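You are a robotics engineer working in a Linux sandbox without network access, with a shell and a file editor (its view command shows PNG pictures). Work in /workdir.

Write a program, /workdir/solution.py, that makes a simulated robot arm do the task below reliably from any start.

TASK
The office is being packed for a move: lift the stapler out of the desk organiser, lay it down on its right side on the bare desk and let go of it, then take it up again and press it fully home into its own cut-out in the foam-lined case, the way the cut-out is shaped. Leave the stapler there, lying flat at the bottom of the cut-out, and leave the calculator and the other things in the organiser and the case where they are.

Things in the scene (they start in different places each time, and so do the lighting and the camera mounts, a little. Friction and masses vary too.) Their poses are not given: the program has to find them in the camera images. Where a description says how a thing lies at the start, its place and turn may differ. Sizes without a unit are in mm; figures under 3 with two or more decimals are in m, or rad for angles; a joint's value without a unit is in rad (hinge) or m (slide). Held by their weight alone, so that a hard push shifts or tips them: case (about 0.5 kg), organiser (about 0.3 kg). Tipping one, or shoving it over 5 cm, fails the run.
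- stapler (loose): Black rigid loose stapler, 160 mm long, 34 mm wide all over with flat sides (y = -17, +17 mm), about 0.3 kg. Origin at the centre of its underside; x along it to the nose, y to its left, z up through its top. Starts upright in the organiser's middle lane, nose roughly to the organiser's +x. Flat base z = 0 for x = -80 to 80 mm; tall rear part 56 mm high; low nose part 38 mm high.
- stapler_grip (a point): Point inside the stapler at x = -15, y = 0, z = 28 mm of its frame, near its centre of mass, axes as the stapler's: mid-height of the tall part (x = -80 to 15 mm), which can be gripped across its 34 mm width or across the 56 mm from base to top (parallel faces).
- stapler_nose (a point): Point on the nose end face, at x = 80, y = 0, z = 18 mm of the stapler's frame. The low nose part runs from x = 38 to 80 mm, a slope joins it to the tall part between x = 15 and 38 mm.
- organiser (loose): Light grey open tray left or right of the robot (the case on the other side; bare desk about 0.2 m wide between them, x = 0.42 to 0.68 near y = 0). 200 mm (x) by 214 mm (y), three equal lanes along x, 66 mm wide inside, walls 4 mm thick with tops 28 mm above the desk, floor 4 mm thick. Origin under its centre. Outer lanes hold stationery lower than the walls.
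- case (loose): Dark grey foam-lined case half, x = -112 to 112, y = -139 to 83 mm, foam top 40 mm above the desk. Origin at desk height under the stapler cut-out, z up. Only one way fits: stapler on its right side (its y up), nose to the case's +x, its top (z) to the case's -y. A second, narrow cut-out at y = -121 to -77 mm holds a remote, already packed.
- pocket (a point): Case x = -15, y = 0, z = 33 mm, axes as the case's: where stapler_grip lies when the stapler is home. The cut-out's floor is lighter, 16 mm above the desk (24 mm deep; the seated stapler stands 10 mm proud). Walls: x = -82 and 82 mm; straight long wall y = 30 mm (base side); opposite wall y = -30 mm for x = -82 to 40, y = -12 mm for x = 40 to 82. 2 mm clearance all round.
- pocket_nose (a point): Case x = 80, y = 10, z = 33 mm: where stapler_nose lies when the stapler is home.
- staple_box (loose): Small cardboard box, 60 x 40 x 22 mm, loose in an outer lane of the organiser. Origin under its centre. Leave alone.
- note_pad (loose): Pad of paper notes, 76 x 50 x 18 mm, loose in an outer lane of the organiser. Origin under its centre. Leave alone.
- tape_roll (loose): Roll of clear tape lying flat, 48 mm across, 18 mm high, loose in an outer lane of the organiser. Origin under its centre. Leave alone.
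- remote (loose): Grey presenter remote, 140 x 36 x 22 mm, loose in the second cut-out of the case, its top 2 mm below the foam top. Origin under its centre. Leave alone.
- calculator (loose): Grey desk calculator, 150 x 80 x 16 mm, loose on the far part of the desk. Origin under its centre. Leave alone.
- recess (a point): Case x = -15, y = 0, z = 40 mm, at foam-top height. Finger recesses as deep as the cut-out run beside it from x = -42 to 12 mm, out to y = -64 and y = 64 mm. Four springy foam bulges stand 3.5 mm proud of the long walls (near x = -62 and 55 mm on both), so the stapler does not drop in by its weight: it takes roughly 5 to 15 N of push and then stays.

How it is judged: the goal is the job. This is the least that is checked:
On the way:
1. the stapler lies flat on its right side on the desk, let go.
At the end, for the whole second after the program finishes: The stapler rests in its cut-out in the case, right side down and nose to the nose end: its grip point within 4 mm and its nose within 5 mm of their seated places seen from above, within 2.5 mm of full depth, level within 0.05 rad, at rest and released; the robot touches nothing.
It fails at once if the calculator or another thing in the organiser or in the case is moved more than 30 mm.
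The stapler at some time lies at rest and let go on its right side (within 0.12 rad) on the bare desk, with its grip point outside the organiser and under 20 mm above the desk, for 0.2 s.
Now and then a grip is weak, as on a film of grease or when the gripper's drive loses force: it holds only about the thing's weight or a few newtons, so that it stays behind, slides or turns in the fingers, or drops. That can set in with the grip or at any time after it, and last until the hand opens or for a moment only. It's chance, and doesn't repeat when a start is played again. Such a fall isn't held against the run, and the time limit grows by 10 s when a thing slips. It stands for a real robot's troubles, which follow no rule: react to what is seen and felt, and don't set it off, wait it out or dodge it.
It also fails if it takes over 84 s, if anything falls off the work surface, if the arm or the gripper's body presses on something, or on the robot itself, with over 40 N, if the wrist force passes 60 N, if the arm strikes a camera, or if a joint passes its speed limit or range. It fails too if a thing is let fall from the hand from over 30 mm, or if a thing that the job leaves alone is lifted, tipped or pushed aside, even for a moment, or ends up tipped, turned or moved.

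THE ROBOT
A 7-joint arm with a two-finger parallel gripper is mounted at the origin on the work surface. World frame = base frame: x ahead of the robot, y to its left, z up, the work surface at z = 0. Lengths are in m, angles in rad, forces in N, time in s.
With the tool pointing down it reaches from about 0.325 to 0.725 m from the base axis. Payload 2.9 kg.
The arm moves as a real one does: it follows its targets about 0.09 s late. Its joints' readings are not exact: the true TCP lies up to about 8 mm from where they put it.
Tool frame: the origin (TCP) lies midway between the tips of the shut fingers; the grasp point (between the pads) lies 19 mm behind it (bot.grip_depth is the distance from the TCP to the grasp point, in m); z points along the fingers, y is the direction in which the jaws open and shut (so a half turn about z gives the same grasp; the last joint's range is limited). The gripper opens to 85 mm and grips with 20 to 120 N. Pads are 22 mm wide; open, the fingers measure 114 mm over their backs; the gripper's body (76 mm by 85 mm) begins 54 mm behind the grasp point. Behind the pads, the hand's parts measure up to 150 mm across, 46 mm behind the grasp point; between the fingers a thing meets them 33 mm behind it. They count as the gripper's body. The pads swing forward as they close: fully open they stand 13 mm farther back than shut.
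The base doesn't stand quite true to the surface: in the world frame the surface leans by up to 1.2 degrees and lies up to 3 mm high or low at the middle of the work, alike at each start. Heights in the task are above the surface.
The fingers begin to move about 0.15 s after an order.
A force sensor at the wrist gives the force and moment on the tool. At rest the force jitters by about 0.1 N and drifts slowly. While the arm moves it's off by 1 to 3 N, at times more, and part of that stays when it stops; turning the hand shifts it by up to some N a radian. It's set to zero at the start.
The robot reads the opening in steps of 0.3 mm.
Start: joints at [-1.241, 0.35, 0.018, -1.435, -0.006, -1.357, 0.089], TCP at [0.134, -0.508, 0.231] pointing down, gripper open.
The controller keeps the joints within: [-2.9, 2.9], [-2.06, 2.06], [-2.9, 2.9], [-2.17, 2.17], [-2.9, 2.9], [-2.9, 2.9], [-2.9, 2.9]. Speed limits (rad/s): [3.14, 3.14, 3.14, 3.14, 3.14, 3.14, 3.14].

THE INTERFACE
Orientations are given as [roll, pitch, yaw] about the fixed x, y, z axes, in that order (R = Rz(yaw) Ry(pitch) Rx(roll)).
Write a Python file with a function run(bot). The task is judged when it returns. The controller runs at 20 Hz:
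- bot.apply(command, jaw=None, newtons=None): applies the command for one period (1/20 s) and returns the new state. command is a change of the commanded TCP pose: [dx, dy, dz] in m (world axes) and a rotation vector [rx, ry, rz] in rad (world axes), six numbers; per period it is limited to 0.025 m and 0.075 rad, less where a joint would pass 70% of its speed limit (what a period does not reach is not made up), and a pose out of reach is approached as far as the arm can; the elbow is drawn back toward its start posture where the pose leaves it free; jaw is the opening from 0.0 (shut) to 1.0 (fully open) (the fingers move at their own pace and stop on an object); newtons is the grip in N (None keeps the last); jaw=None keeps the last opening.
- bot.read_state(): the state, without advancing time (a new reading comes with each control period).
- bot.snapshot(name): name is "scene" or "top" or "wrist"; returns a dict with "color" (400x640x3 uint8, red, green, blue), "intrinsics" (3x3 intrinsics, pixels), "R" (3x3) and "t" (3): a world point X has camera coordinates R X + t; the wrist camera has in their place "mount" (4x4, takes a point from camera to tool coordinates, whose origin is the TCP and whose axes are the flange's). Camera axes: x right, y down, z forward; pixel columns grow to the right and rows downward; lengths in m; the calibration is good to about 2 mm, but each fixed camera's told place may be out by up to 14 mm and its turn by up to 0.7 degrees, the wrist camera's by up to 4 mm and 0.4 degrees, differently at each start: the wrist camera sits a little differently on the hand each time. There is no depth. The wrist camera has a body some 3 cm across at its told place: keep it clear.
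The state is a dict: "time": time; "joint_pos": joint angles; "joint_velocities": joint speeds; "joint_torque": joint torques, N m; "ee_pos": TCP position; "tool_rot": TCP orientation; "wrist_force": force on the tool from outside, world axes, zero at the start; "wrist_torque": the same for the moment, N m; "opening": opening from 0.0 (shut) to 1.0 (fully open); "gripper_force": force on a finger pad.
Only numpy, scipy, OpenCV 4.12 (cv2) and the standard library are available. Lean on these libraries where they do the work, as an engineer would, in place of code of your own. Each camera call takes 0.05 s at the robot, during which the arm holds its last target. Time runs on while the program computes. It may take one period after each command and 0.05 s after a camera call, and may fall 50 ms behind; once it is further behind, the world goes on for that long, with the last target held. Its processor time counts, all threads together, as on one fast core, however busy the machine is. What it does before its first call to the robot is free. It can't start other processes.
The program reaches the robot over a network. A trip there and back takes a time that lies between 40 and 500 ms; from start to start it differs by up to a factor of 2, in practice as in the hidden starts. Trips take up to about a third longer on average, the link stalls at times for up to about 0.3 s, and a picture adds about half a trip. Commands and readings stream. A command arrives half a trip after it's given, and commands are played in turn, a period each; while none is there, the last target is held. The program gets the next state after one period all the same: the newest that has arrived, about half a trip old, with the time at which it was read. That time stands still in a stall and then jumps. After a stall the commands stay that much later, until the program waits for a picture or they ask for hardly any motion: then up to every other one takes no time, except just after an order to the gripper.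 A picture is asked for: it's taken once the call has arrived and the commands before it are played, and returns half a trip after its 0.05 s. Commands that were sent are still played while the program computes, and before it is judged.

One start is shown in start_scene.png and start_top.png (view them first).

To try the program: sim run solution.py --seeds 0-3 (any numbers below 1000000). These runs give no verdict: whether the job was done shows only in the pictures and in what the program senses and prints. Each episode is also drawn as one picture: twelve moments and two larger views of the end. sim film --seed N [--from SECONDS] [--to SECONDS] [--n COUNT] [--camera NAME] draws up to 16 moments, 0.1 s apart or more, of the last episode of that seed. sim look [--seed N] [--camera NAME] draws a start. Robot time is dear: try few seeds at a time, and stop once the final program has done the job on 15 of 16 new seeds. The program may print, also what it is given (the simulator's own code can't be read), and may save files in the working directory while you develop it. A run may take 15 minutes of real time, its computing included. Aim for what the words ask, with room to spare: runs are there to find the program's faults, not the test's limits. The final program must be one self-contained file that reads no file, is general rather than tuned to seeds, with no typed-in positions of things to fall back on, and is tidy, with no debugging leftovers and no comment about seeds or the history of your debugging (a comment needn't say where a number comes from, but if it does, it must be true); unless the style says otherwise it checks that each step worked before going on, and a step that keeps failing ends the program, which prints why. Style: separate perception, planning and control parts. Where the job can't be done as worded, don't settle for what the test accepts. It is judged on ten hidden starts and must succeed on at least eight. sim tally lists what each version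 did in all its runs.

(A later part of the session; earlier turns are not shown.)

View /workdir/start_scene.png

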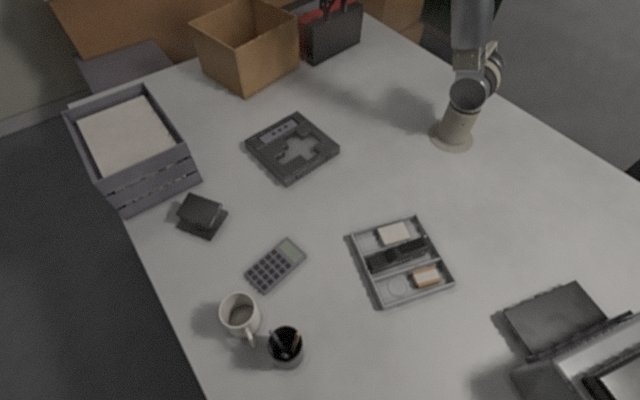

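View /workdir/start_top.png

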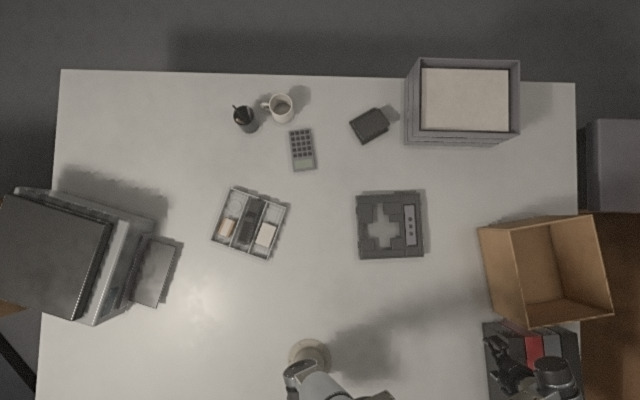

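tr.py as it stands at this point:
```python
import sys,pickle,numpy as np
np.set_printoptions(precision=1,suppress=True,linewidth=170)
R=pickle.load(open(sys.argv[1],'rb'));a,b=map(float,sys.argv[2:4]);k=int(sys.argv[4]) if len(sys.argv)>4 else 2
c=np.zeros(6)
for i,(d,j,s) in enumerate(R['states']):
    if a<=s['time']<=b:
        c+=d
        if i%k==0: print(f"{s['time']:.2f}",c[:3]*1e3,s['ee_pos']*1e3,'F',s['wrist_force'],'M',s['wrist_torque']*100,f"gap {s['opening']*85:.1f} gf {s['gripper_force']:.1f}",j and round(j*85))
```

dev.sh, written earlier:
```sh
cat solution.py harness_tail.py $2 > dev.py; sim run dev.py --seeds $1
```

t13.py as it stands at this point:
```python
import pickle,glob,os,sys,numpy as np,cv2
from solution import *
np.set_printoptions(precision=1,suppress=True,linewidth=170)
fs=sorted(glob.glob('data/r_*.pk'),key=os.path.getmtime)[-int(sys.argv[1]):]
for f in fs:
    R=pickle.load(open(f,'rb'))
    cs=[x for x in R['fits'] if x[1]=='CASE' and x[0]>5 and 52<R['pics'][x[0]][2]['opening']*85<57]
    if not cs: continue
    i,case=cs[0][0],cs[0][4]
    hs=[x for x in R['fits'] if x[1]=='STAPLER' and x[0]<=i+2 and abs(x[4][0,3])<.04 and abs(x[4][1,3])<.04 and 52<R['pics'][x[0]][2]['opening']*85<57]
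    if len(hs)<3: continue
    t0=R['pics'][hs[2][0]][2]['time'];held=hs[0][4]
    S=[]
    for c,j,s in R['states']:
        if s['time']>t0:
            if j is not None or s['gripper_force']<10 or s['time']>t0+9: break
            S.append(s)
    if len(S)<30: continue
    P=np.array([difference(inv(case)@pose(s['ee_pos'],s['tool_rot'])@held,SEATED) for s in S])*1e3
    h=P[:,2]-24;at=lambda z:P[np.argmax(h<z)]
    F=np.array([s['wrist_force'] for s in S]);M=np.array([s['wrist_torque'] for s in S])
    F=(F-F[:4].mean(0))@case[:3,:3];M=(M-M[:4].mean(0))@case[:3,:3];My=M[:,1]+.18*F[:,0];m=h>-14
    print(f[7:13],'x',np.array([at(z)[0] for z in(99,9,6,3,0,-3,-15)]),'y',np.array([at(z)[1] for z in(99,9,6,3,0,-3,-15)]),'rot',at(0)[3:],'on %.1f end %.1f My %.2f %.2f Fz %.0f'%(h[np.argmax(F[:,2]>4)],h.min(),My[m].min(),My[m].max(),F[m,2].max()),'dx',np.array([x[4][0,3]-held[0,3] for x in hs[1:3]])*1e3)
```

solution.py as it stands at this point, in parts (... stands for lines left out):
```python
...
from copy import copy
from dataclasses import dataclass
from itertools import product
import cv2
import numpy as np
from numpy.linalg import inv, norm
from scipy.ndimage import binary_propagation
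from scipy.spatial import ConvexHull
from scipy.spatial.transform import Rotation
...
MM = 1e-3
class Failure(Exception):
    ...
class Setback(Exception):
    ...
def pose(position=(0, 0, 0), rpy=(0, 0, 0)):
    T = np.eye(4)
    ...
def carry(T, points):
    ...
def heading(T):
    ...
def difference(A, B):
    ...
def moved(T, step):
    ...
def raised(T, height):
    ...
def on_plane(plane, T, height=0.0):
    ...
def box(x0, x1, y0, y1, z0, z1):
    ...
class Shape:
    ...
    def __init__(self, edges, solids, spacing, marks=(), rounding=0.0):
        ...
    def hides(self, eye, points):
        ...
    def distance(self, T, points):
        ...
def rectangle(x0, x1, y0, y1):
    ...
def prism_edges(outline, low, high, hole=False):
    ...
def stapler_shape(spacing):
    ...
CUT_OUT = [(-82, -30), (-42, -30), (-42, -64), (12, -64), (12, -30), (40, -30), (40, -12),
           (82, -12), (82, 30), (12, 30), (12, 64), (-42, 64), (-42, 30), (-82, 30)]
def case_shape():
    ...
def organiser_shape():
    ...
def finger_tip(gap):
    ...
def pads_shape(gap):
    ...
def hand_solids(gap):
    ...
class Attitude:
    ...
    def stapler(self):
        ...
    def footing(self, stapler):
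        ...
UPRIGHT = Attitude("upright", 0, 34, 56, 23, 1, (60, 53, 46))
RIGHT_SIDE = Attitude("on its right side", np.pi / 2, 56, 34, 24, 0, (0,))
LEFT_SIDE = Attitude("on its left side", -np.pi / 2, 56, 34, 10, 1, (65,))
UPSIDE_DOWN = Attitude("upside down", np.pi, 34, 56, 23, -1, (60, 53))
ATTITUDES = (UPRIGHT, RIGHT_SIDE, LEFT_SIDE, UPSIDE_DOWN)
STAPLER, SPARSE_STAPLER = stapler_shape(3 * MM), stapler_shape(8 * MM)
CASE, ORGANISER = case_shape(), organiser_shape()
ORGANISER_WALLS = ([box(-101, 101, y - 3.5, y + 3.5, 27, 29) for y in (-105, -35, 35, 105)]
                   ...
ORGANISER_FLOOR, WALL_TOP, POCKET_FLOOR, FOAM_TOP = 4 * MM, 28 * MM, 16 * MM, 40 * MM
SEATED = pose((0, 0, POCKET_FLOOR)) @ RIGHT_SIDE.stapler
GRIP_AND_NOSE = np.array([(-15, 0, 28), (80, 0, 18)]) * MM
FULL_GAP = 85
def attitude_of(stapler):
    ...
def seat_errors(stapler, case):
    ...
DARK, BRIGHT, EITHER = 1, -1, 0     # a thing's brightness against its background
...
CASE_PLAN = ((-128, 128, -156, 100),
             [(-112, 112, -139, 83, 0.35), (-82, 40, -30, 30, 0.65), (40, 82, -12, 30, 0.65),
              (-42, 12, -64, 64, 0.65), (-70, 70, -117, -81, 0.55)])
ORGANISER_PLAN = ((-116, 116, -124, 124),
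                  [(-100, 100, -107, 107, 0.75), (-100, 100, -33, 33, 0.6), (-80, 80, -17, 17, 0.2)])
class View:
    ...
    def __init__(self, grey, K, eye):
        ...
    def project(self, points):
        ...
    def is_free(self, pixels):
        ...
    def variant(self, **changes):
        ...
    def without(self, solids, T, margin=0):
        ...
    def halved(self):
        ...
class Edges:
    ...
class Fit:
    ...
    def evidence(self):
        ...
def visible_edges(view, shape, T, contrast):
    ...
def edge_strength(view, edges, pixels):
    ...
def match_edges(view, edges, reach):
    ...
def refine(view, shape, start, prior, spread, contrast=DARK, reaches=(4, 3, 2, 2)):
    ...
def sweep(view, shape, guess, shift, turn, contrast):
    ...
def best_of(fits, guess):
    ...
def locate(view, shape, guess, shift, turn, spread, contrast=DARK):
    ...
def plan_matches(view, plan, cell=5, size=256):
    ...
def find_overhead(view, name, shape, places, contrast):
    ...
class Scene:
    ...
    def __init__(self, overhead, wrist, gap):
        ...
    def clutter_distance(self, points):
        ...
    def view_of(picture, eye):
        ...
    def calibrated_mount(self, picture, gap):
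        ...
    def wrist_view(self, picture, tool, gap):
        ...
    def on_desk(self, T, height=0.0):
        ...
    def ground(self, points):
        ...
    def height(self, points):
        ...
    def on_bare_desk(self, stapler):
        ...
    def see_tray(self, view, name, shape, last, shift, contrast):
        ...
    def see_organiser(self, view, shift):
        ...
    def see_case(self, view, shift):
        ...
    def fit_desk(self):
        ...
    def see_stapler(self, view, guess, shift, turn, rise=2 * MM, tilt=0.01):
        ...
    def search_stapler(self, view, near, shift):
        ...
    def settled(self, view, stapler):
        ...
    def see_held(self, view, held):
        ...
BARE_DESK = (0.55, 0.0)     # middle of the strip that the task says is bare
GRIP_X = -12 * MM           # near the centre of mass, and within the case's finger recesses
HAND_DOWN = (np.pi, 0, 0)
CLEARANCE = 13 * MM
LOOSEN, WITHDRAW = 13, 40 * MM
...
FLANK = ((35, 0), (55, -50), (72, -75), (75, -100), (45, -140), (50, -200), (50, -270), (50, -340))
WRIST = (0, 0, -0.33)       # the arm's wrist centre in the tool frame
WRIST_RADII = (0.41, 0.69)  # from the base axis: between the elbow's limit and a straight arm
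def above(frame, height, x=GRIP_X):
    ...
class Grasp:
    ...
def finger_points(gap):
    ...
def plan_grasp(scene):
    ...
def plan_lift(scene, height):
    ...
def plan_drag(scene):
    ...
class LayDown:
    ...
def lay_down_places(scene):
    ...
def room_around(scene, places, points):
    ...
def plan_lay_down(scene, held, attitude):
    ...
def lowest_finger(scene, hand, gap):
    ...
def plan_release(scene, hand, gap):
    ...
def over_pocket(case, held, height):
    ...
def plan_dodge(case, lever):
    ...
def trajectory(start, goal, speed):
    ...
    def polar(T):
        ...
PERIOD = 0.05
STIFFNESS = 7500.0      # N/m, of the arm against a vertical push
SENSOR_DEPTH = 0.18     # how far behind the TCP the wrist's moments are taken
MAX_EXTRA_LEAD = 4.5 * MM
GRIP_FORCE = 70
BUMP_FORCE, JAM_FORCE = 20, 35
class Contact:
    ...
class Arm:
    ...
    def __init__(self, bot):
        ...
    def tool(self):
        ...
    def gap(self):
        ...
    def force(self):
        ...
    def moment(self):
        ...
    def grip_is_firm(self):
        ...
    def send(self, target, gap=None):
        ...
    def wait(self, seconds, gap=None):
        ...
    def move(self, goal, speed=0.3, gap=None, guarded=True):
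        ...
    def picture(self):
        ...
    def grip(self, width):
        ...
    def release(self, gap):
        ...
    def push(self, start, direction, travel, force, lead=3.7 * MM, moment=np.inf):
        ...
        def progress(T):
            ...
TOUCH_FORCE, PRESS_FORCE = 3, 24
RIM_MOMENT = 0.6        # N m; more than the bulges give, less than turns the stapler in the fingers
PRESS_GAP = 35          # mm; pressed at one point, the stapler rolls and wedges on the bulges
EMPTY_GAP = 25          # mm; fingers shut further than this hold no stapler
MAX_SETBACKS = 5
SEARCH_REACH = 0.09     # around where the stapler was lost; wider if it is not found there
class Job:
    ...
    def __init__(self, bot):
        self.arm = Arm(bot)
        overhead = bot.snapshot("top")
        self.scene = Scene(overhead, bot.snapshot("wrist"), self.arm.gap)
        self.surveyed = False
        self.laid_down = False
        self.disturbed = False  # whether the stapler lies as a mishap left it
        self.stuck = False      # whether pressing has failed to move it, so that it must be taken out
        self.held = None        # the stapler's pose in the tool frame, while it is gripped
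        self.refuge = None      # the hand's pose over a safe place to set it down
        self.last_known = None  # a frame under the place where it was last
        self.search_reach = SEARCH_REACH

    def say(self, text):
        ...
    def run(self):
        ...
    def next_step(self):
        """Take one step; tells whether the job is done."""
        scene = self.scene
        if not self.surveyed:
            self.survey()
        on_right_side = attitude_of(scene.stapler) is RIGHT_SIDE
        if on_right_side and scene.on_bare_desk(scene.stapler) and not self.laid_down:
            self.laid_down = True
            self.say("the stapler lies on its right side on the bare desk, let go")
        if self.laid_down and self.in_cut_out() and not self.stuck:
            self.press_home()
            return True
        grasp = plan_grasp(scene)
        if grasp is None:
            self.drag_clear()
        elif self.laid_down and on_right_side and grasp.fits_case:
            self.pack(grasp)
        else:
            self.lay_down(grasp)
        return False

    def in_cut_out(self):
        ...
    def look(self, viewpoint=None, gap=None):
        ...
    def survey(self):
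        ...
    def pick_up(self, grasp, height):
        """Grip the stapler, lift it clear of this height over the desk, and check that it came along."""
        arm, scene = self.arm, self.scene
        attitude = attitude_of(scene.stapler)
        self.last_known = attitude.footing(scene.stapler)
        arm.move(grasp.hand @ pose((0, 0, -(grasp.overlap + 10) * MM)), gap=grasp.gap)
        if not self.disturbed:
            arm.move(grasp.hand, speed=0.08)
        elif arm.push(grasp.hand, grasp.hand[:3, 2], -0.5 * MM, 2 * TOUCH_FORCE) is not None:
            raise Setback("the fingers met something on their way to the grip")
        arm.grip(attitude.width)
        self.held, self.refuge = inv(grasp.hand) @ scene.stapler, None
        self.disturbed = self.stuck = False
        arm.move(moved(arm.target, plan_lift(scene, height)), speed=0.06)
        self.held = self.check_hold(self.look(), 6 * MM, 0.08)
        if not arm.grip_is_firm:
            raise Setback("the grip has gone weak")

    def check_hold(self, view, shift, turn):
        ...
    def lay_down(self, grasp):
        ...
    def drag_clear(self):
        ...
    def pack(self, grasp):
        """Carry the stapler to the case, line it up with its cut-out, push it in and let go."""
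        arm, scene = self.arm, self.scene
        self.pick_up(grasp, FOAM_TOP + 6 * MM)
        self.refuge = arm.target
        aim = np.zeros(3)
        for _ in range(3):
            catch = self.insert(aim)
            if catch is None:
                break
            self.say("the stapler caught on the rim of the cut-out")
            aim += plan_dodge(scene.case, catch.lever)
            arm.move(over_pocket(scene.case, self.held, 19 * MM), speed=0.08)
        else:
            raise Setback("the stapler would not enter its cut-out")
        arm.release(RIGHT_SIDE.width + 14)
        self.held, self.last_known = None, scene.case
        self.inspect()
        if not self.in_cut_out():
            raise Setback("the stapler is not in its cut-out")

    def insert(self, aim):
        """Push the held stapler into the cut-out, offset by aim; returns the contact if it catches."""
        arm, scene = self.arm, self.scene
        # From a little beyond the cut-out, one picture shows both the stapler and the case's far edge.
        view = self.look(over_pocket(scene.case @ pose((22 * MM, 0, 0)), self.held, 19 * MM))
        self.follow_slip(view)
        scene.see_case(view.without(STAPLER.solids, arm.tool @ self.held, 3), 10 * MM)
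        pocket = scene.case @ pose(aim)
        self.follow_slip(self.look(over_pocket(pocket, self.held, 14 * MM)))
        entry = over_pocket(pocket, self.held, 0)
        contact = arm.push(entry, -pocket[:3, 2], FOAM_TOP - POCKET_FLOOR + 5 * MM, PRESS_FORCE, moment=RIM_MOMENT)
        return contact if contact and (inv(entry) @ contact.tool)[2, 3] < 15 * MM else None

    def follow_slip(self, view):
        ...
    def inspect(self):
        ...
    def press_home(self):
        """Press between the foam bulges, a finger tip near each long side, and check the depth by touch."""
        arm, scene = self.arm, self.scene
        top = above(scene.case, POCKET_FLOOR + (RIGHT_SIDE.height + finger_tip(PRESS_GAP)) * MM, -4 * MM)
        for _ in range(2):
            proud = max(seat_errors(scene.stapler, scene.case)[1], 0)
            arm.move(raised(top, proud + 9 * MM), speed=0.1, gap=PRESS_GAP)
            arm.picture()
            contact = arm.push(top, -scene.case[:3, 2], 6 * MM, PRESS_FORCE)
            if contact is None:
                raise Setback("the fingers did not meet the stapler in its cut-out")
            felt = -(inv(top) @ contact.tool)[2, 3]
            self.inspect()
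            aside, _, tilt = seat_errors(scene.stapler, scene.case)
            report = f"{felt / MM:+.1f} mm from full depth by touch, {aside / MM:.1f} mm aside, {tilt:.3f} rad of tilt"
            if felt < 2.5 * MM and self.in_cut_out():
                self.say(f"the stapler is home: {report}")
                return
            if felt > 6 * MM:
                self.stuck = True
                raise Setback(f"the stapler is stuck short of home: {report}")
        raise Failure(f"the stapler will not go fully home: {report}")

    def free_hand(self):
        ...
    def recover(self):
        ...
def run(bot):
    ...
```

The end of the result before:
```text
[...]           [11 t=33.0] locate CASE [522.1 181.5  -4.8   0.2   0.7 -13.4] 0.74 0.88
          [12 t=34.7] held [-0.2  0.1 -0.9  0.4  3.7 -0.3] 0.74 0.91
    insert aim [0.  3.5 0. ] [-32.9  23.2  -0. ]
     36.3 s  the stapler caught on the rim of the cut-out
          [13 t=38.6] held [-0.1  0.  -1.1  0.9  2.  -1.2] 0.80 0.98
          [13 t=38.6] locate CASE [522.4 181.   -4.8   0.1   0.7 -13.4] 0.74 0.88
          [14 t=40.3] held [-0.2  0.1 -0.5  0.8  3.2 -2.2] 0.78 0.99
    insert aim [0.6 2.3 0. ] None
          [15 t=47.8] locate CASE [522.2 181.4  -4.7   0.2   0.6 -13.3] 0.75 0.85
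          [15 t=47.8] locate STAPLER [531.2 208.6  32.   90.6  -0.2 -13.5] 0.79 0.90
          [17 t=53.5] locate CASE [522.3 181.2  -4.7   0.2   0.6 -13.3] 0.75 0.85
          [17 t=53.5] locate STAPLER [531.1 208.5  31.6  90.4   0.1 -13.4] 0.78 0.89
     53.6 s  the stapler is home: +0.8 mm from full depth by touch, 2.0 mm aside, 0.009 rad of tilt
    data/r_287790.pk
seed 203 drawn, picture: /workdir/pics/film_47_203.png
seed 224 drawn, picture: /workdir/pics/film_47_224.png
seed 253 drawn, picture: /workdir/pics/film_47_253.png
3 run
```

```bash
cd /workdir && cat > h10.py <<'E'
_ins=Job.insert;_k=[0]
def _insert(self,aim):
    global RIM_MOMENT
    _k[0]+=1
    if _k[0]==1:
        RIM_MOMENT=9;_ins(self,np.array([.003,0,0]));RIM_MOMENT=.6;return None
    return _ins(self,aim)
Job.insert=_insert
E
sh dev.sh 224 h10.py | grep -v "t=[0-9]\.\|t=1[0-9]\."
```

```text
seed 224: stopped at 84.00 s: out of time (84.0 s, 5.08 s of it while the program computed)
  peaks (forces smoothed over 0.04 s; joint_speed as a share of its limit): {'wrist_N': 27.18, 'joint_speed': 0.45}
  printed:
          [8 t=24.5] locate STAPLER [ 321.9 -401.9   17.7   89.2    0.5  -77. ] 0.86 0.95
     24.5 s  the stapler lies on its right side on the bare desk, let go
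          [9 t=28.9] held [ 1.2 -0.2 -0.4 -0.3  1.5 10.6] 0.84 0.95
          [10 t=31.3] held [ 0.   0.2  0.6  0.1 -0.2 -0.4] 0.74 0.81
          [10 t=31.3] locate CASE [ 471.9 -174.2   -3.2   -0.4    0.7  -19.8] 0.80 0.87
          [11 t=32.9] held [ 0.1  0.1  0.8  0.2 -2.4 -0.6] 0.75 0.83
          [12 t=39.0] locate CASE [ 471.7 -173.4   -3.4   -0.3    0.7  -19.6] 0.74 0.76
          [12 t=39.0] locate STAPLER [ 485.4 -148.4   40.7   89.    -4.7  -19.4] 0.72 0.85
          [14 t=43.9] locate CASE [ 471.7 -173.3   -3.3   -0.3    0.7  -19.6] 0.74 0.76
          [14 t=43.9] locate STAPLER [ 485.6 -148.5   41.6   89.2   -5.4  -19.5] 0.74 0.88
     43.9 s  setback: the stapler is stuck short of home: +13.2 mm from full depth by touch, 4.4 mm aside, 0.106 rad of tilt
          [16 t=46.3] locate CASE [ 471.9 -173.2   -3.6   -0.3    0.7  -19.6] 0.72 0.82
          search [ 471.9 -174.2   -3.2   -0.4    0.7  -19.8] [ 484.5 -147.9   30.3   87.7    4.7  -19.3]
          [17 t=49.5] locate STAPLER [ 484.8 -147.8   34.6   89.8    0.5  -19.4] 0.73 0.85
     49.6 s  found the stapler again, on its right side
          [18 t=54.9] held [  2.7  -0.3  -6.   -1.  132.4   1.7] 0.72 0.68
     54.9 s  setback: the stapler has shifted in the fingers
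          [20 t=61.0] locate CASE [ 472.3 -173.9   -4.    -0.3    0.6  -19.4] 0.72 0.76
          search [ 483.8 -147.4   -0.5   -0.1    0.8  -19.4] [ 489.5 -149.    49.4   88.    -6.1  -19.1]
          [21 t=64.8] locate STAPLER [ 489.2 -148.7   48.7   89.7   -5.9  -19. ] 0.70 0.94
     64.8 s  found the stapler again, on its right side
          [22 t=71.5] held [ 1.4 -0.2  2.7  0.3 -9.3  4. ] 0.79 0.94
          [23 t=73.1] held [ 0.3 -0.   0.2  0.2  1.4  0.6] 0.78 0.90
          [23 t=73.1] locate CASE [ 472.3 -171.5   -3.6   -0.4    0.7  -19.9] 0.79 0.85
          [24 t=74.7] held [-0.2  0.1  0.1  0.2 -0.7 -0.6] 0.75 0.88
          [25 t=81.3] locate CASE [ 472.3 -171.9   -3.4   -0.3    0.7  -19.9] 0.74 0.75
          [25 t=81.3] locate STAPLER [ 484.4 -145.9   32.7   89.8   -0.1  -19.7] 0.79 0.97
    data/r_288945.pk
seed 224 drawn, picture: /workdir/pics/film_48_224.png
1 run
```

```bash
cd /workdir && python3 tr.py data/r_288945.pk 52 60 4; sim film --seed 224 --from 52.5 --to 60 --n 12 --camera scene
```

```text
52.15 [-0.   0.  -3.6] [ 464.2 -170.2   28.1] F [ 0.3 -0.6  0.6] M [0.1 1.1 0.2] gap 80.0 gf 0.0 None
52.34 [-0.1  0.  -7.1] [ 464.1 -170.2   24.6] F [ 0.1 -0.4  0.3] M [ 0.1 -0.7  0.1] gap 80.0 gf 0.0 None
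52.54 [-0.   0.  -5.1] [ 464.  -170.1   21.2] F [ 0.3 -0.7  0.1] M [0.4 0.5 1.4] gap 80.0 gf 0.0 None
52.74 [-0.   0.  -4.2] [ 463.3 -170.1   21.3] F [-0.2 -0.5  0.2] M [0.5 1.2 0.6] gap 80.0 gf 0.0 62
52.94 [-0.   0.  -4.2] [ 462.2 -169.8   21.4] F [ 0.4 -0.9  0.3] M [ 0.3 -0.4  1. ] gap 66.4 gf 0.0 54
53.15 [-0.   0.  -4.2] [ 462.4 -170.5   23. ] F [ 0.3 -1.2  1.4] M [ 5.5  2.6 -1.4] gap 55.4 gf 43.0 0.0
53.35 [-0.   0.  -4.2] [ 462.5 -170.3   23.2] F [ 0.4 -2.1 -2.3] M [-30.3   5.8  -6.4] gap 54.7 gf 74.2 0.0
53.55 [-0.   0.  -1.6] [ 462.7 -169.8   23.4] F [-0.1 -1.5 -5.9] M [-21.8   1.8  -4.8] gap 54.7 gf 74.9 None
53.75 [-0.   0.   7.6] [ 464.  -169.5   27.7] F [-0.5 -0.7 -6.8] M [-9.3 -9.3 -1.5] gap 54.7 gf 75.1 None
53.95 [-0.   0.  19.4] [ 465.2 -169.9   38.3] F [ 0.4 -1.4 -6.8] M [-24.7 -27.6   1.4] gap 54.7 gf 75.2 None
54.15 [-0.   0.  30.6] [ 464.7 -169.8   50.1] F [ 0.8 -1.7 -7.7] M [-24.3 -32.5   5.2] gap 54.7 gf 75.2 None
54.35 [-0.   0.  36.5] [ 464.5 -169.5   60.6] F [ 0.6 -0.9 -6.8] M [-20.4 -33.6   5.1] gap 54.7 gf 75.2 None
54.54 [-0.  0. 37.] [ 464.3 -169.8   65.2] F [ 0.8 -1.2 -7.1] M [-16.1 -34.8   6.6] gap 54.7 gf 75.1 None
54.92 [-0.  0. 37.] [ 464.1 -169.9   65.6] F [ 0.9 -0.9 -7.3] M [ -9.9 -35.3   7.7] gap 54.7 gf 75.2 None
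55.11 [-0.  0. 37.] [ 464.1 -170.    65.6] F [ 0.9 -1.1 -7. ] M [ -8.1 -34.8   8.3] gap 54.7 gf 75.2 None
55.48 [-0.  0. 35.] [ 464.  -170.    65.6] F [ 1.  -0.7 -7.2] M [ -6.5 -31.4   6.7] gap 54.7 gf 75.1 None
55.68 [-0.   0.  33.3] [ 464.2 -170.1   65.5] F [-0.4 -0.1 -6.6] M [ 7.4 -6.5  2.1] gap 54.7 gf 75.1 None
55.88 [-0.   0.  33.2] [ 465.5 -170.3   65.5] F [-1.1  0.3 -5.8] M [14.   5.7 -0.1] gap 54.7 gf 75.1 None
56.08 [-0.3  0.1 32.1] [ 465.4 -170.3   63.7] F [-1.   0.3 -6.5] M [14.1  4.4 -6.4] gap 54.7 gf 75.2 None
56.28 [-0.5  0.1 29.4] [ 464.4 -169.8   60.8] F [-0.7  0.2 -6.3] M [15.   3.8 -5.2] gap 54.7 gf 75.2 None
56.48 [-0.5 -0.1 26.1] [ 463.9 -169.4   57.4] F [-1.3  0.4 -6.4] M [13.5  9.2 -4.4] gap 54.7 gf 75.2 None
56.68 [-0.5 -0.2 22.6] [ 463.8 -170.    53.9] F [-1.1  0.3 -5.9] M [16.8  6.7 -2. ] gap 54.7 gf 75.2 None
56.88 [-0.5 -0.2 19.2] [ 463.7 -170.6   50.5] F [-1.   0.7 -6.3] M [17.1  4.6 -1.8] gap 54.7 gf 75.2 None
57.08 [-0.5 -0.2 15.8] [ 463.5 -171.1   47.2] F [-1.3  0.4 -6.3] M [15.9  6.2 -2.6] gap 54.7 gf 75.2 None
57.28 [-0.5 -0.2 12.5] [ 463.7 -171.    43.9] F [-1.   0.4 -6. ] M [10.8  5.9 -3.7] gap 54.7 gf 75.2 None
57.48 [-0.5 -0.2  9.1] [ 463.6 -171.    40.7] F [-1.3  0.2 -6.5] M [10.9  5.7 -3.3] gap 54.7 gf 75.2 None
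57.68 [-0.5 -0.2  6. ] [ 463.7 -170.8   37.3] F [-0.7 -0.4 -6.4] M [ 7.   4.  -2.3] gap 54.7 gf 75.2 None
57.88 [-0.5 -0.2  3.1] [ 464.  -170.9   35. ] F [-1.6  0.4  1.5] M [30.7 60.8 -3.9] gap 54.7 gf 75.8 None
58.08 [-0.5 -0.2  7.5] [ 464.5 -170.9   33.1] F [-0.2 -0.5  0.9] M [12.4 35.6 -1.7] gap 54.7 gf 76.0 None
58.28 [-0.5 -0.2  7.5] [ 464.4 -170.8   33.2] F [ 2.5 -1.1  0.1] M [ -9.2 -24.4  -0.5] gap 54.7 gf 76.1 68
58.48 [-0.5 -0.2  7.5] [ 462.  -170.5   33.9] F [ 0.2 -0.8  0.5] M [-1.9 -1.9  0. ] gap 67.7 gf 0.0 68
58.67 [-0.5 -0.2 14.1] [ 462.2 -171.2   35.1] F [ 0.4 -0.7  0.4] M [0.2 0.3 0.1] gap 67.7 gf 0.0 None
58.88 [-0.5 -0.2 36.9] [ 461.5 -171.5   42.5] F [ 0.2 -1.  -0.4] M [-0.5  0.5  0.5] gap 67.7 gf 0.0 None
59.08 [-0.5 -0.2 65. ] [ 463.5 -169.6   65.8] F [ 0.8 -1.   0.1] M [ 0.7 -0.6 -0.1] gap 67.7 gf 0.0 None
59.28 [-0.5 -0.2 79.7] [ 464.2 -168.7   93.4] F [-0.1 -0.6  0.6] M [-0.3  1.1  1. ] gap 67.7 gf 0.0 None
59.48 [-0.3  0.1 81.7] [ 464.  -169.5  108. ] F [ 0.3 -0.5  1. ] M [0.7 0.2 0. ] gap 67.7 gf 0.0 85
59.68 [ 1.4  3.9 87.5] [ 463.5 -169.8  110.2] F [-0.1 -0.8  0.2] M [-0.6  0.8 -0.5] gap 71.4 gf 0.0 85
59.88 [ 4.1 10.4 97.4] [ 464.9 -167.2  116.3] F [-0.  -0.7  0.3] M [-0.9  0.8  0.2] gap 84.9 gf 0.0 85
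picture: /workdir/pics/part_2_224.png
```

```bash
cd /workdir && python3 - <<'E'
exec(open('ed.py').read())
rep("""        self.stuck = False      # whether pressing has failed to move it, so that it must be taken out
""","")
rep("if self.laid_down and self.in_cut_out() and not self.stuck:","if self.laid_down and self.in_cut_out():")
rep("""        self.held, self.refuge = inv(grasp.hand) @ scene.stapler, None
        self.disturbed = self.stuck = False
""","""        self.held, self.refuge, self.disturbed = inv(grasp.hand) @ scene.stapler, None, False
""")
rep("""            if felt > 6 * MM:
                self.stuck = True
                raise Setback(f"the stapler is stuck short of home: {report}")
""","")
rep("[2, 3] < 15 * MM else None","[2, 3] < 8 * MM else None")
rep("""        self.refuge = arm.target
        aim = np.zeros(3)
        for _ in range(3):
            catch""","""        refuge, aim = arm.target, np.zeros(3)
        for _ in range(3):
            self.refuge = refuge
            catch""")
rep("""        else:
            raise Setback("the stapler would not enter""","""        else:
            self.refuge = refuge
            raise Setback("the stapler would not enter""")
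rep("""        entry = over_pocket(pocket, self.held, 0)
""","""        entry = over_pocket(pocket, self.held, 0)
        self.refuge = None      # drawn back from between the bulges, the stapler would lift the case
""")
save()
E
sed -i 's/;m=h>-14/;m=h>-14;Mn=np.hypot(My,M[:,0]-.18*F[:,1])/; s/%(h\[np.argmax(F\[:,2\]>4)\],h.min(),My\[m\].min(),My\[m\].max()/%(h[np.argmax(F[:,2]>4)],h.min(),My[m].min(),Mn[m].max()/' t13.py; python3 t13.py 50 | grep -o "^[0-9]*\|My.*Fz" | paste - - | awk '{printf "%s ",$4}'; echo; awk 'length>120{print FNR": "length}' solution.py; sed -n '/def pack/,/def follow_slip/p;/def press_home/,/def free_hand/p' solution.py; md5sum solution.py; sim run solution.py --seeds 300-303
```

```text
0.21 0.12 0.19 0.42 0.22 0.25 0.17 0.15 0.15 0.31 0.11 0.37 0.77 0.09 0.21 0.31 0.13 0.20 0.25 0.37 1.09 0.90 0.71 1.01 1.14 
    def pack(self, grasp):
        """Carry the stapler to the case, line it up with its cut-out, push it in and let go."""
        arm, scene = self.arm, self.scene
        self.pick_up(grasp, FOAM_TOP + 6 * MM)
        refuge, aim = arm.target, np.zeros(3)
        for _ in range(3):
            self.refuge = refuge
            catch = self.insert(aim)
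            if catch is None:
                break
            self.say("the stapler caught on the rim of the cut-out")
            aim += plan_dodge(scene.case, catch.lever)
            arm.move(over_pocket(scene.case, self.held, 19 * MM), speed=0.08)
        else:
            self.refuge = refuge
            raise Setback("the stapler would not enter its cut-out")
        arm.release(RIGHT_SIDE.width + 14)
        self.held, self.last_known = None, scene.case
        self.inspect()
        if not self.in_cut_out():
            raise Setback("the stapler is not in its cut-out")

    def insert(self, aim):
        """Push the held stapler into the cut-out, offset by aim; returns the contact if it catches."""
        arm, scene = self.arm, self.scene
        # From a little beyond the cut-out, one picture shows both the stapler and the case's far edge.
        view = self.look(over_pocket(scene.case @ pose((22 * MM, 0, 0)), self.held, 19 * MM))
        self.follow_slip(view)
        scene.see_case(view.without(STAPLER.solids, arm.tool @ self.held, 3), 10 * MM)
        pocket = scene.case @ pose(aim)
        self.follow_slip(self.look(over_pocket(pocket, self.held, 14 * MM)))
        entry = over_pocket(pocket, self.held, 0)
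        self.refuge = None      # drawn back from between the bulges, the stapler would lift the case
        contact = arm.push(entry, -pocket[:3, 2], FOAM_TOP - POCKET_FLOOR + 5 * MM, PRESS_FORCE, moment=RIM_MOMENT)
        return contact if contact and (inv(entry) @ contact.tool)[2, 3] < 8 * MM else None

    def follow_slip(self, view):
    def press_home(self):
        """Press between the foam bulges, a finger tip near each long side, and check the depth by touch."""
        arm, scene = self.arm, self.scene
        top = above(scene.case, POCKET_FLOOR + (RIGHT_SIDE.height + finger_tip(PRESS_GAP)) * MM, -4 * MM)
        for _ in range(2):
            proud = max(seat_errors(scene.stapler, scene.case)[1], 0)
            arm.move(raised(top, proud + 9 * MM), speed=0.1, gap=PRESS_GAP)
            arm.picture()
            contact = arm.push(top, -scene.case[:3, 2], 6 * MM, PRESS_FORCE)
            if contact is None:
                raise Setback("the fingers did not meet the stapler in its cut-out")
            felt = -(inv(top) @ contact.tool)[2, 3]
            self.inspect()
            aside, _, tilt = seat_errors(scene.stapler, scene.case)
            report = f"{felt / MM:+.1f} mm from full depth by touch, {aside / MM:.1f} mm aside, {tilt:.3f} rad of tilt"
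            if felt < 2.5 * MM and self.in_cut_out():
                self.say(f"the stapler is home: {report}")
                return
        raise Failure(f"the stapler will not go fully home: {report}")

    def free_hand(self):
375ca823b2aa4202160f5989b7dc539a  solution.py
seed 300: ran (57.83 s, 1.1 s of it while the program computed)
  peaks (forces smoothed over 0.04 s; joint_speed as a share of its limit): {'wrist_N': 26.63, 'joint_speed': 0.28}
  printed:
     23.7 s  the stapler lies on its right side on the bare desk, let go
     27.1 s  setback: the stapler slipped out of the fingers
     32.1 s  found the stapler again, on its right side
     56.4 s  the stapler is home: +1.1 mm from full depth by touch, 0.9 mm aside, 0.008 rad of tilt
seed 301: ran (47.43 s, 0.76 s of it while the program computed)
  peaks (forces smoothed over 0.04 s; joint_speed as a share of its limit): {'wrist_N': 26.04, 'joint_speed': 0.45}
  printed:
     22.9 s  the stapler lies on its right side on the bare desk, let go
     46.0 s  the stapler is home: +1.0 mm from full depth by touch, 0.9 mm aside, 0.006 rad of tilt
seed 302: ran (49.61 s, 0.85 s of it while the program computed)
  peaks (forces smoothed over 0.04 s; joint_speed as a share of its limit): {'wrist_N': 27.68, 'joint_speed': 0.28}
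  printed:
     25.5 s  the stapler lies on its right side on the bare desk, let go
     48.2 s  the stapler is home: +1.3 mm from full depth by touch, 1.0 mm aside, 0.036 rad of tilt
seed 303: ran (46.56 s, 0.72 s of it while the program computed)
  peaks (forces smoothed over 0.04 s; joint_speed as a share of its limit): {'wrist_N': 29.69, 'joint_speed': 0.26}
  printed:
     24.6 s  the stapler lies on its right side on the bare desk, let go
     45.1 s  the stapler is home: +1.7 mm from full depth by touch, 0.6 mm aside, 0.015 rad of tilt
seed 300 drawn, picture: /workdir/pics/film_52_300.png
seed 301 drawn, picture: /workdir/pics/film_52_301.png
seed 302 drawn, picture: /workdir/pics/film_52_302.png
seed 303 drawn, picture: /workdir/pics/film_52_303.png
4 run
```

```bash
cd /workdir && sim run solution.py --seeds 304-309
```

View /workdir/pics/film_52_302.png

```text
seed 304: ran (48.51 s, 0.71 s of it while the program computed)
  peaks (forces smoothed over 0.04 s; joint_speed as a share of its limit): {'wrist_N': 26.72, 'joint_speed': 0.3}
  printed:
     26.1 s  the stapler lies on its right side on the bare desk, let go
     47.1 s  the stapler is home: +1.4 mm from full depth by touch, 1.7 mm aside, 0.006 rad of tilt
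seed 305: ran (49.17 s, 0.66 s of it while the program computed)
  peaks (forces smoothed over 0.04 s; joint_speed as a share of its limit): {'wrist_N': 26.45, 'joint_speed': 0.38}
  printed:
     25.3 s  the stapler lies on its right side on the bare desk, let go
     47.7 s  the stapler is home: +1.0 mm from full depth by touch, 0.9 mm aside, 0.018 rad of tilt
seed 306: ran (51.23 s, 0.72 s of it while the program computed)
  peaks (forces smoothed over 0.04 s; joint_speed as a share of its limit): {'wrist_N': 28.19, 'joint_speed': 0.42}
  printed:
     24.9 s  the stapler lies on its right side on the bare desk, let go
     49.8 s  the stapler is home: +1.6 mm from full depth by touch, 1.4 mm aside, 0.014 rad of tilt
seed 307: ran (47.13 s, 0.7 s of it while the program computed)
  peaks (forces smoothed over 0.04 s; joint_speed as a share of its limit): {'wrist_N': 26.8, 'joint_speed': 0.31}
  printed:
     25.4 s  the stapler lies on its right side on the bare desk, let go
     45.7 s  the stapler is home: +1.2 mm from full depth by touch, 1.3 mm aside, 0.037 rad of tilt
seed 308: ran (45.73 s, 0.74 s of it while the program computed)
  peaks (forces smoothed over 0.04 s; joint_speed as a share of its limit): {'wrist_N': 31.64, 'joint_speed': 0.3}
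  printed:
     24.7 s  the stapler lies on its right side on the bare desk, let go
     44.4 s  the stapler is home: +1.6 mm from full depth by touch, 0.2 mm aside, 0.019 rad of tilt
seed 309: ran (52.86 s, 0.68 s of it while the program computed)
  peaks (forces smoothed over 0.04 s; joint_speed as a share of its limit): {'wrist_N': 27.4, 'joint_speed': 0.3}
  printed:
     26.7 s  the stapler lies on its right side on the bare desk, let go
     51.4 s  the stapler is home: +0.9 mm from full depth by touch, 0.7 mm aside, 0.024 rad of tilt
seed 304 drawn, picture: /workdir/pics/film_58_304.png
seed 305 drawn, picture: /workdir/pics/film_58_305.png
seed 306 drawn, picture: /workdir/pics/film_58_306.png
seed 307 drawn, picture: /workdir/pics/film_58_307.png
seed 308 drawn, picture: /workdir/pics/film_58_308.png
seed 309 drawn, picture: /workdir/pics/film_58_309.png
6 run
```

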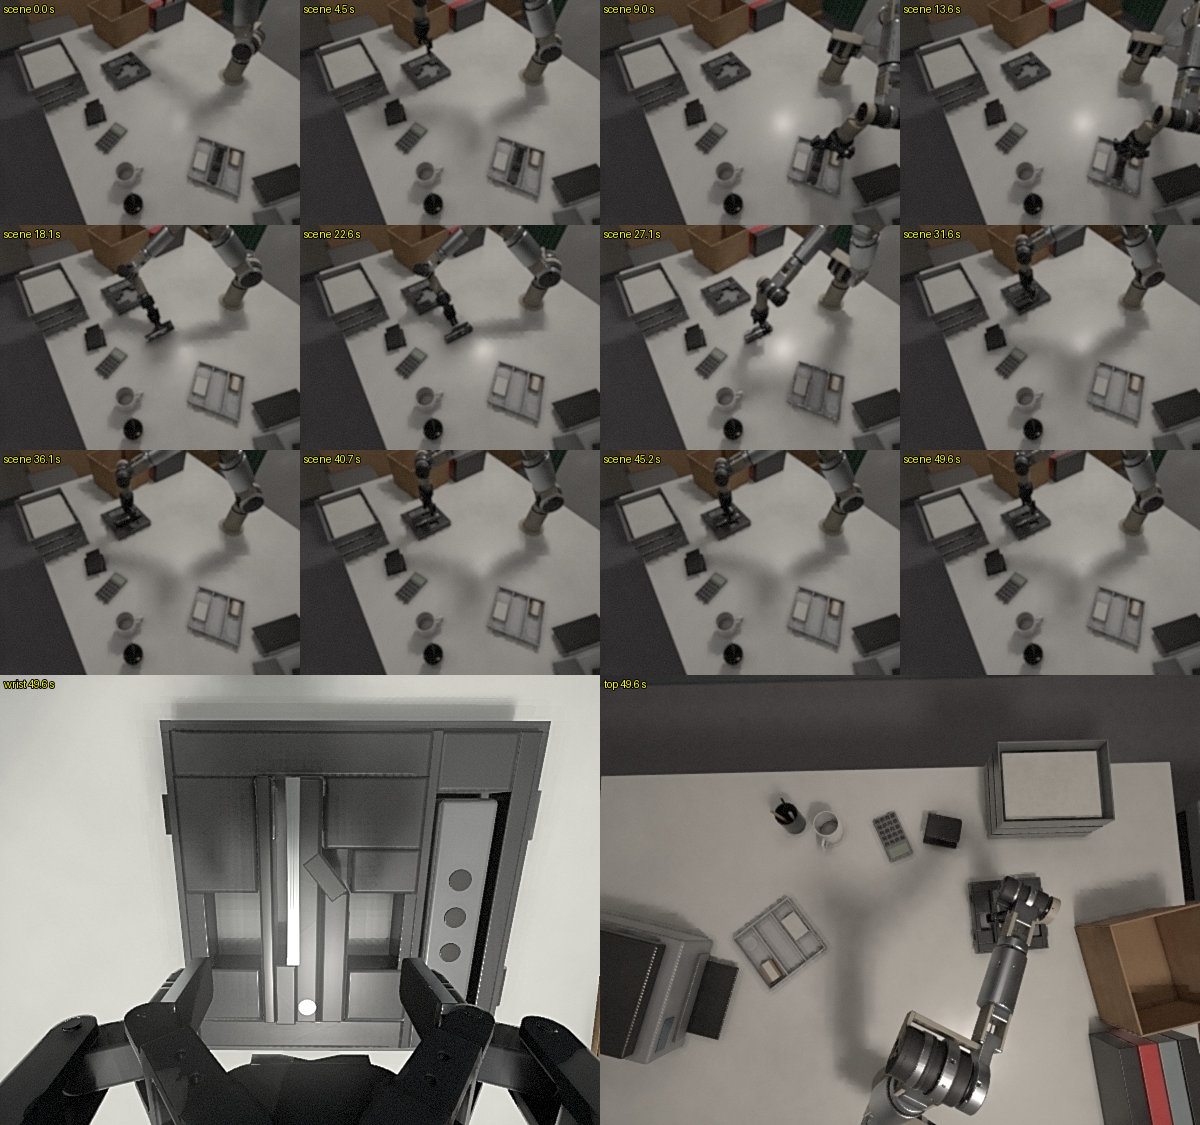

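```bash
cd /workdir && sim run solution.py --seeds 310-315; md5sum solution.py; sim tally | tail -40
```

```text
seed 310: ran (48.59 s, 0.72 s of it while the program computed)
  peaks (forces smoothed over 0.04 s; joint_speed as a share of its limit): {'wrist_N': 27.48, 'joint_speed': 0.49}
  printed:
     25.8 s  the stapler lies on its right side on the bare desk, let go
     47.2 s  the stapler is home: +1.6 mm from full depth by touch, 1.8 mm aside, 0.007 rad of tilt
seed 311: ran (45.98 s, 0.72 s of it while the program computed)
  peaks (forces smoothed over 0.04 s; joint_speed as a share of its limit): {'wrist_N': 27.72, 'joint_speed': 0.47}
  printed:
     24.8 s  the stapler lies on its right side on the bare desk, let go
     44.6 s  the stapler is home: +1.2 mm from full depth by touch, 1.1 mm aside, 0.006 rad of tilt
seed 312: ran (50.92 s, 0.71 s of it while the program computed)
  peaks (forces smoothed over 0.04 s; joint_speed as a share of its limit): {'wrist_N': 28.96, 'joint_speed': 0.46}
  printed:
     26.2 s  the stapler lies on its right side on the bare desk, let go
     49.5 s  the stapler is home: +0.6 mm from full depth by touch, 1.6 mm aside, 0.005 rad of tilt
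seed 313: ran (51.61 s, 0.78 s of it while the program computed)
  peaks (forces smoothed over 0.04 s; joint_speed as a share of its limit): {'wrist_N': 26.98, 'joint_speed': 0.3}
  printed:
     27.0 s  the stapler lies on its right side on the bare desk, let go
     50.2 s  the stapler is home: +1.3 mm from full depth by touch, 0.8 mm aside, 0.028 rad of tilt
seed 314: ran (54.35 s, 0.58 s of it while the program computed)
  peaks (forces smoothed over 0.04 s; joint_speed as a share of its limit): {'wrist_N': 29.01, 'joint_speed': 0.37}
  printed:
     25.5 s  the stapler lies on its right side on the bare desk, let go
     36.4 s  the stapler caught on the rim of the cut-out
     52.9 s  the stapler is home: +1.2 mm from full depth by touch, 2.2 mm aside, 0.019 rad of tilt
seed 315: ran (51.26 s, 0.72 s of it while the program computed)
  peaks (forces smoothed over 0.04 s; joint_speed as a share of its limit): {'wrist_N': 27.15, 'joint_speed': 0.38}
  printed:
     25.7 s  the stapler lies on its right side on the bare desk, let go
     49.8 s  the stapler is home: +0.9 mm from full depth by touch, 1.3 mm aside, 0.050 rad of tilt
seed 310 drawn, picture: /workdir/pics/film_64_310.png
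seed 311 drawn, picture: /workdir/pics/film_64_311.png
seed 312 drawn, picture: /workdir/pics/film_64_312.png
seed 313 drawn, picture: /workdir/pics/film_64_313.png
seed 314 drawn, picture: /workdir/pics/film_64_314.png
seed 315 drawn, picture: /workdir/pics/film_64_315.png
6 run
375ca823b2aa4202160f5989b7dc539a  solution.py
versions 1-13: 28 runs
version 14, dev.py: 1 runs, on seeds 11; peak wrist force 52 N, highest fall 15 mm, largest shift of a thing to be left alone 0 mm
version 15, dev.py: 2 runs, on seeds 14-15; peak wrist force 28 N, highest fall 46 mm, largest shift of a thing to be left alone 0 mm
version 16, dev.py: 1 runs, on seeds 16; peak wrist force 24 N, highest fall 73 mm, largest shift of a thing to be left alone 7 mm
version 17, dev.py: 1 runs, on seeds 17; peak wrist force 28 N, highest fall 0 mm, largest shift of a thing to be left alone 0 mm
version 18, dev.py: 1 runs, on seeds 15; peak wrist force 27 N, highest fall 38 mm, largest shift of a thing to be left alone 0 mm
version 19, dev.py: 1 runs, on seeds 16; peak wrist force 26 N, highest fall 0 mm, largest shift of a thing to be left alone 0 mm
version 20, solution.py: 4 runs, on seeds 100-103; peak wrist force 27 N, highest fall 0 mm, largest shift of a thing to be left alone 0 mm
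version 21, dev.py: 1 runs, on seeds 103; peak wrist force 5 N, highest fall 0 mm, largest shift of a thing to be left alone 0 mm
version 22, dev.py: 4 runs, on seeds 200,203,224,253; peak wrist force 28 N, highest fall 0 mm, largest shift of a thing to be left alone 0 mm
version 23, dev.py: 3 runs, on seeds 203,224,253; peak wrist force 28 N, highest fall 0 mm, largest shift of a thing to be left alone 0 mm
version 24, dev.py: 1 runs, on seeds 224; peak wrist force 27 N, highest fall 4 mm, largest shift of a thing to be left alone 2 mm
version 25, solution.py as it stands: 16 runs, on seeds 300-315; peak wrist force 32 N, highest fall 0 mm, largest shift of a thing to be left alone 0 mm
```

```bash
cd /workdir && cat > h11.py <<'E'
_ph=Job.press_home
def _press(self):
    _ph(self);arm,sc=self.arm,self.scene;Z={}
    P=[('rear base',-55,22,50),('rear top',-55,-21,50),('nose',62,8,50),('foam+y',-70,58,40),('foam-y',-70,-52,40),('foamnose',70,55,40)]
    for n,x,y,z in P:
        T=sc.case@pose((x*MM,y*MM,z*MM),HAND_DOWN)
        arm.move(sc.case@pose((x*MM,y*MM,.058),HAND_DOWN),speed=.15,gap=0);arm.wait(.1)
        c=arm.push(T,-sc.case[:3,2],5*MM,2,2.5*MM)
        print(n,carry(inv(sc.case),c.tool[:3,3])*1e3,c.lever@sc.case[:3,:3]*1e3)
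        arm.move(sc.case@pose((x*MM,y*MM,.06),HAND_DOWN),speed=.15)
Job.press_home=_press
E
sh dev.sh 315,307 h11.py | grep -v "t=[0-9]\.\|t=[123][0-9]\."
```

View /workdir/pics/film_64_315.png

```text
seed 315: ran (94.19 s, 2.11 s of it while the program computed)
  peaks (forces smoothed over 0.04 s; joint_speed as a share of its limit): {'wrist_N': 27.78, 'joint_speed': 0.38}
  printed:
     14.2 s  setback: the stapler has shifted in the fingers
          search [ 512.3 -181.8   -0.4    0.     0.8   42.5] [ 509.8 -182.1    3.6    2.2    0.7   42.4]
     22.4 s  found the stapler again, upright
          [12 t=40.4] locate STAPLER [360.5 109.9  16.5  89.8   0.8  17.2] 0.85 0.98
     40.4 s  the stapler lies on its right side on the bare desk, let go
          [13 t=44.9] held [ 0.4 -0.1 -0.4  0.3 -1.7  0.3] 0.87 0.98
          [14 t=47.3] held [ 1.1  0.3 -0.3  0.   1.5  1.9] 0.78 0.91
          [14 t=47.3] locate CASE [560.4 290.9  -6.1   0.7   0.8  12.8] 0.75 0.88
          [15 t=49.0] held [-0.4  0.2 -1.3  0.5  3.4  2.1] 0.72 0.93
          [16 t=58.5] locate CASE [560.3 290.7  -6.    0.7   0.8  12.8] 0.77 0.80
          [16 t=58.5] locate STAPLER [555.9 318.4  32.3  91.8  -0.6  12.9] 0.75 0.84
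          [18 t=65.0] locate CASE [560.3 290.8  -5.9   0.7   0.8  12.7] 0.77 0.79
          [18 t=65.0] locate STAPLER [556.9 319.   34.2  92.2  -1.4  12.8] 0.75 0.91
     65.0 s  the stapler is home: +0.9 mm from full depth by touch, 2.5 mm aside, 0.047 rad of tilt
    rear base [-55.2  22.1  51. ] [-8.8  9.  -0. ]
    rear top [-55.1 -21.2  51.4] [ -4.7 -14.9  -0. ]
    nose [61.8  7.8 50.7] [15.8  3.6 -0. ]
    foam+y [-70.   58.   40.4] [ 0.4 -8.8 -0. ]
    foam-y [-70.  -51.8  41.9] [-0.6  6.7  0. ]
    foamnose [70.2 54.5 40. ] [-4.1  2.2  0. ]
    data/r_295764.pk
seed 307: ran (73.38 s, 0.78 s of it while the program computed)
  peaks (forces smoothed over 0.04 s; joint_speed as a share of its limit): {'wrist_N': 27.25, 'joint_speed': 0.29}
  printed:
     25.7 s  the stapler lies on its right side on the bare desk, let go
          [11 t=40.1] locate CASE [486.6 277.3  -4.8   0.9   0.6  21.6] 0.81 0.85
          [11 t=40.1] locate STAPLER [477.  303.5  32.   91.2   0.1  21.5] 0.81 0.91
          [13 t=45.8] locate CASE [486.5 277.4  -4.8   0.9   0.6  21.6] 0.81 0.85
          [13 t=45.8] locate STAPLER [477.  304.1  34.4  92.1  -1.6  21.7] 0.80 0.87
     45.8 s  the stapler is home: +1.1 mm from full depth by touch, 1.2 mm aside, 0.045 rad of tilt
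    rear base [-55.2  22.   51.3] [-9.1 -0.4 -0. ]
    rear top [-55.2 -21.5  51.9] [-17.9   3.5  -0. ]
    nose [61.7  7.9 50.7] [-9.6 -4.7  0. ]
    foam+y [-70.  58.  41.] [-10.7  10.3   0. ]
    foam-y [-69.9 -52.2  42.4] [-12.1   4.3  -0. ]
    foamnose [70. 55. 40.] [ -5.2 -10.7  -0. ]
    data/r_295475.pk
seed 307 drawn, picture: /workdir/pics/film_66_307.png
seed 315 drawn, picture: /workdir/pics/film_66_315.png
2 run
```

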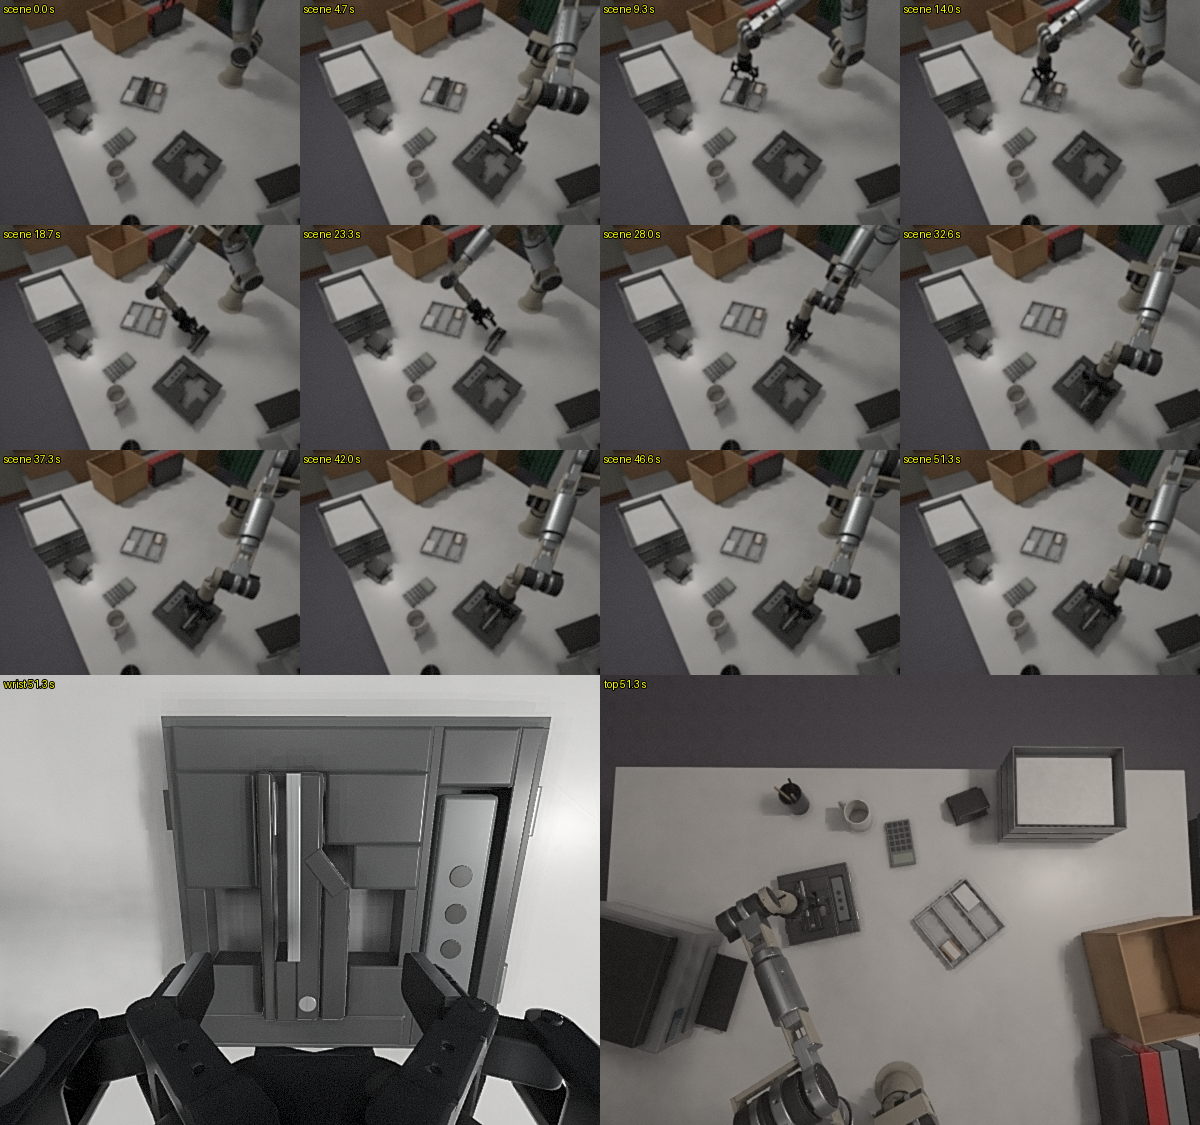

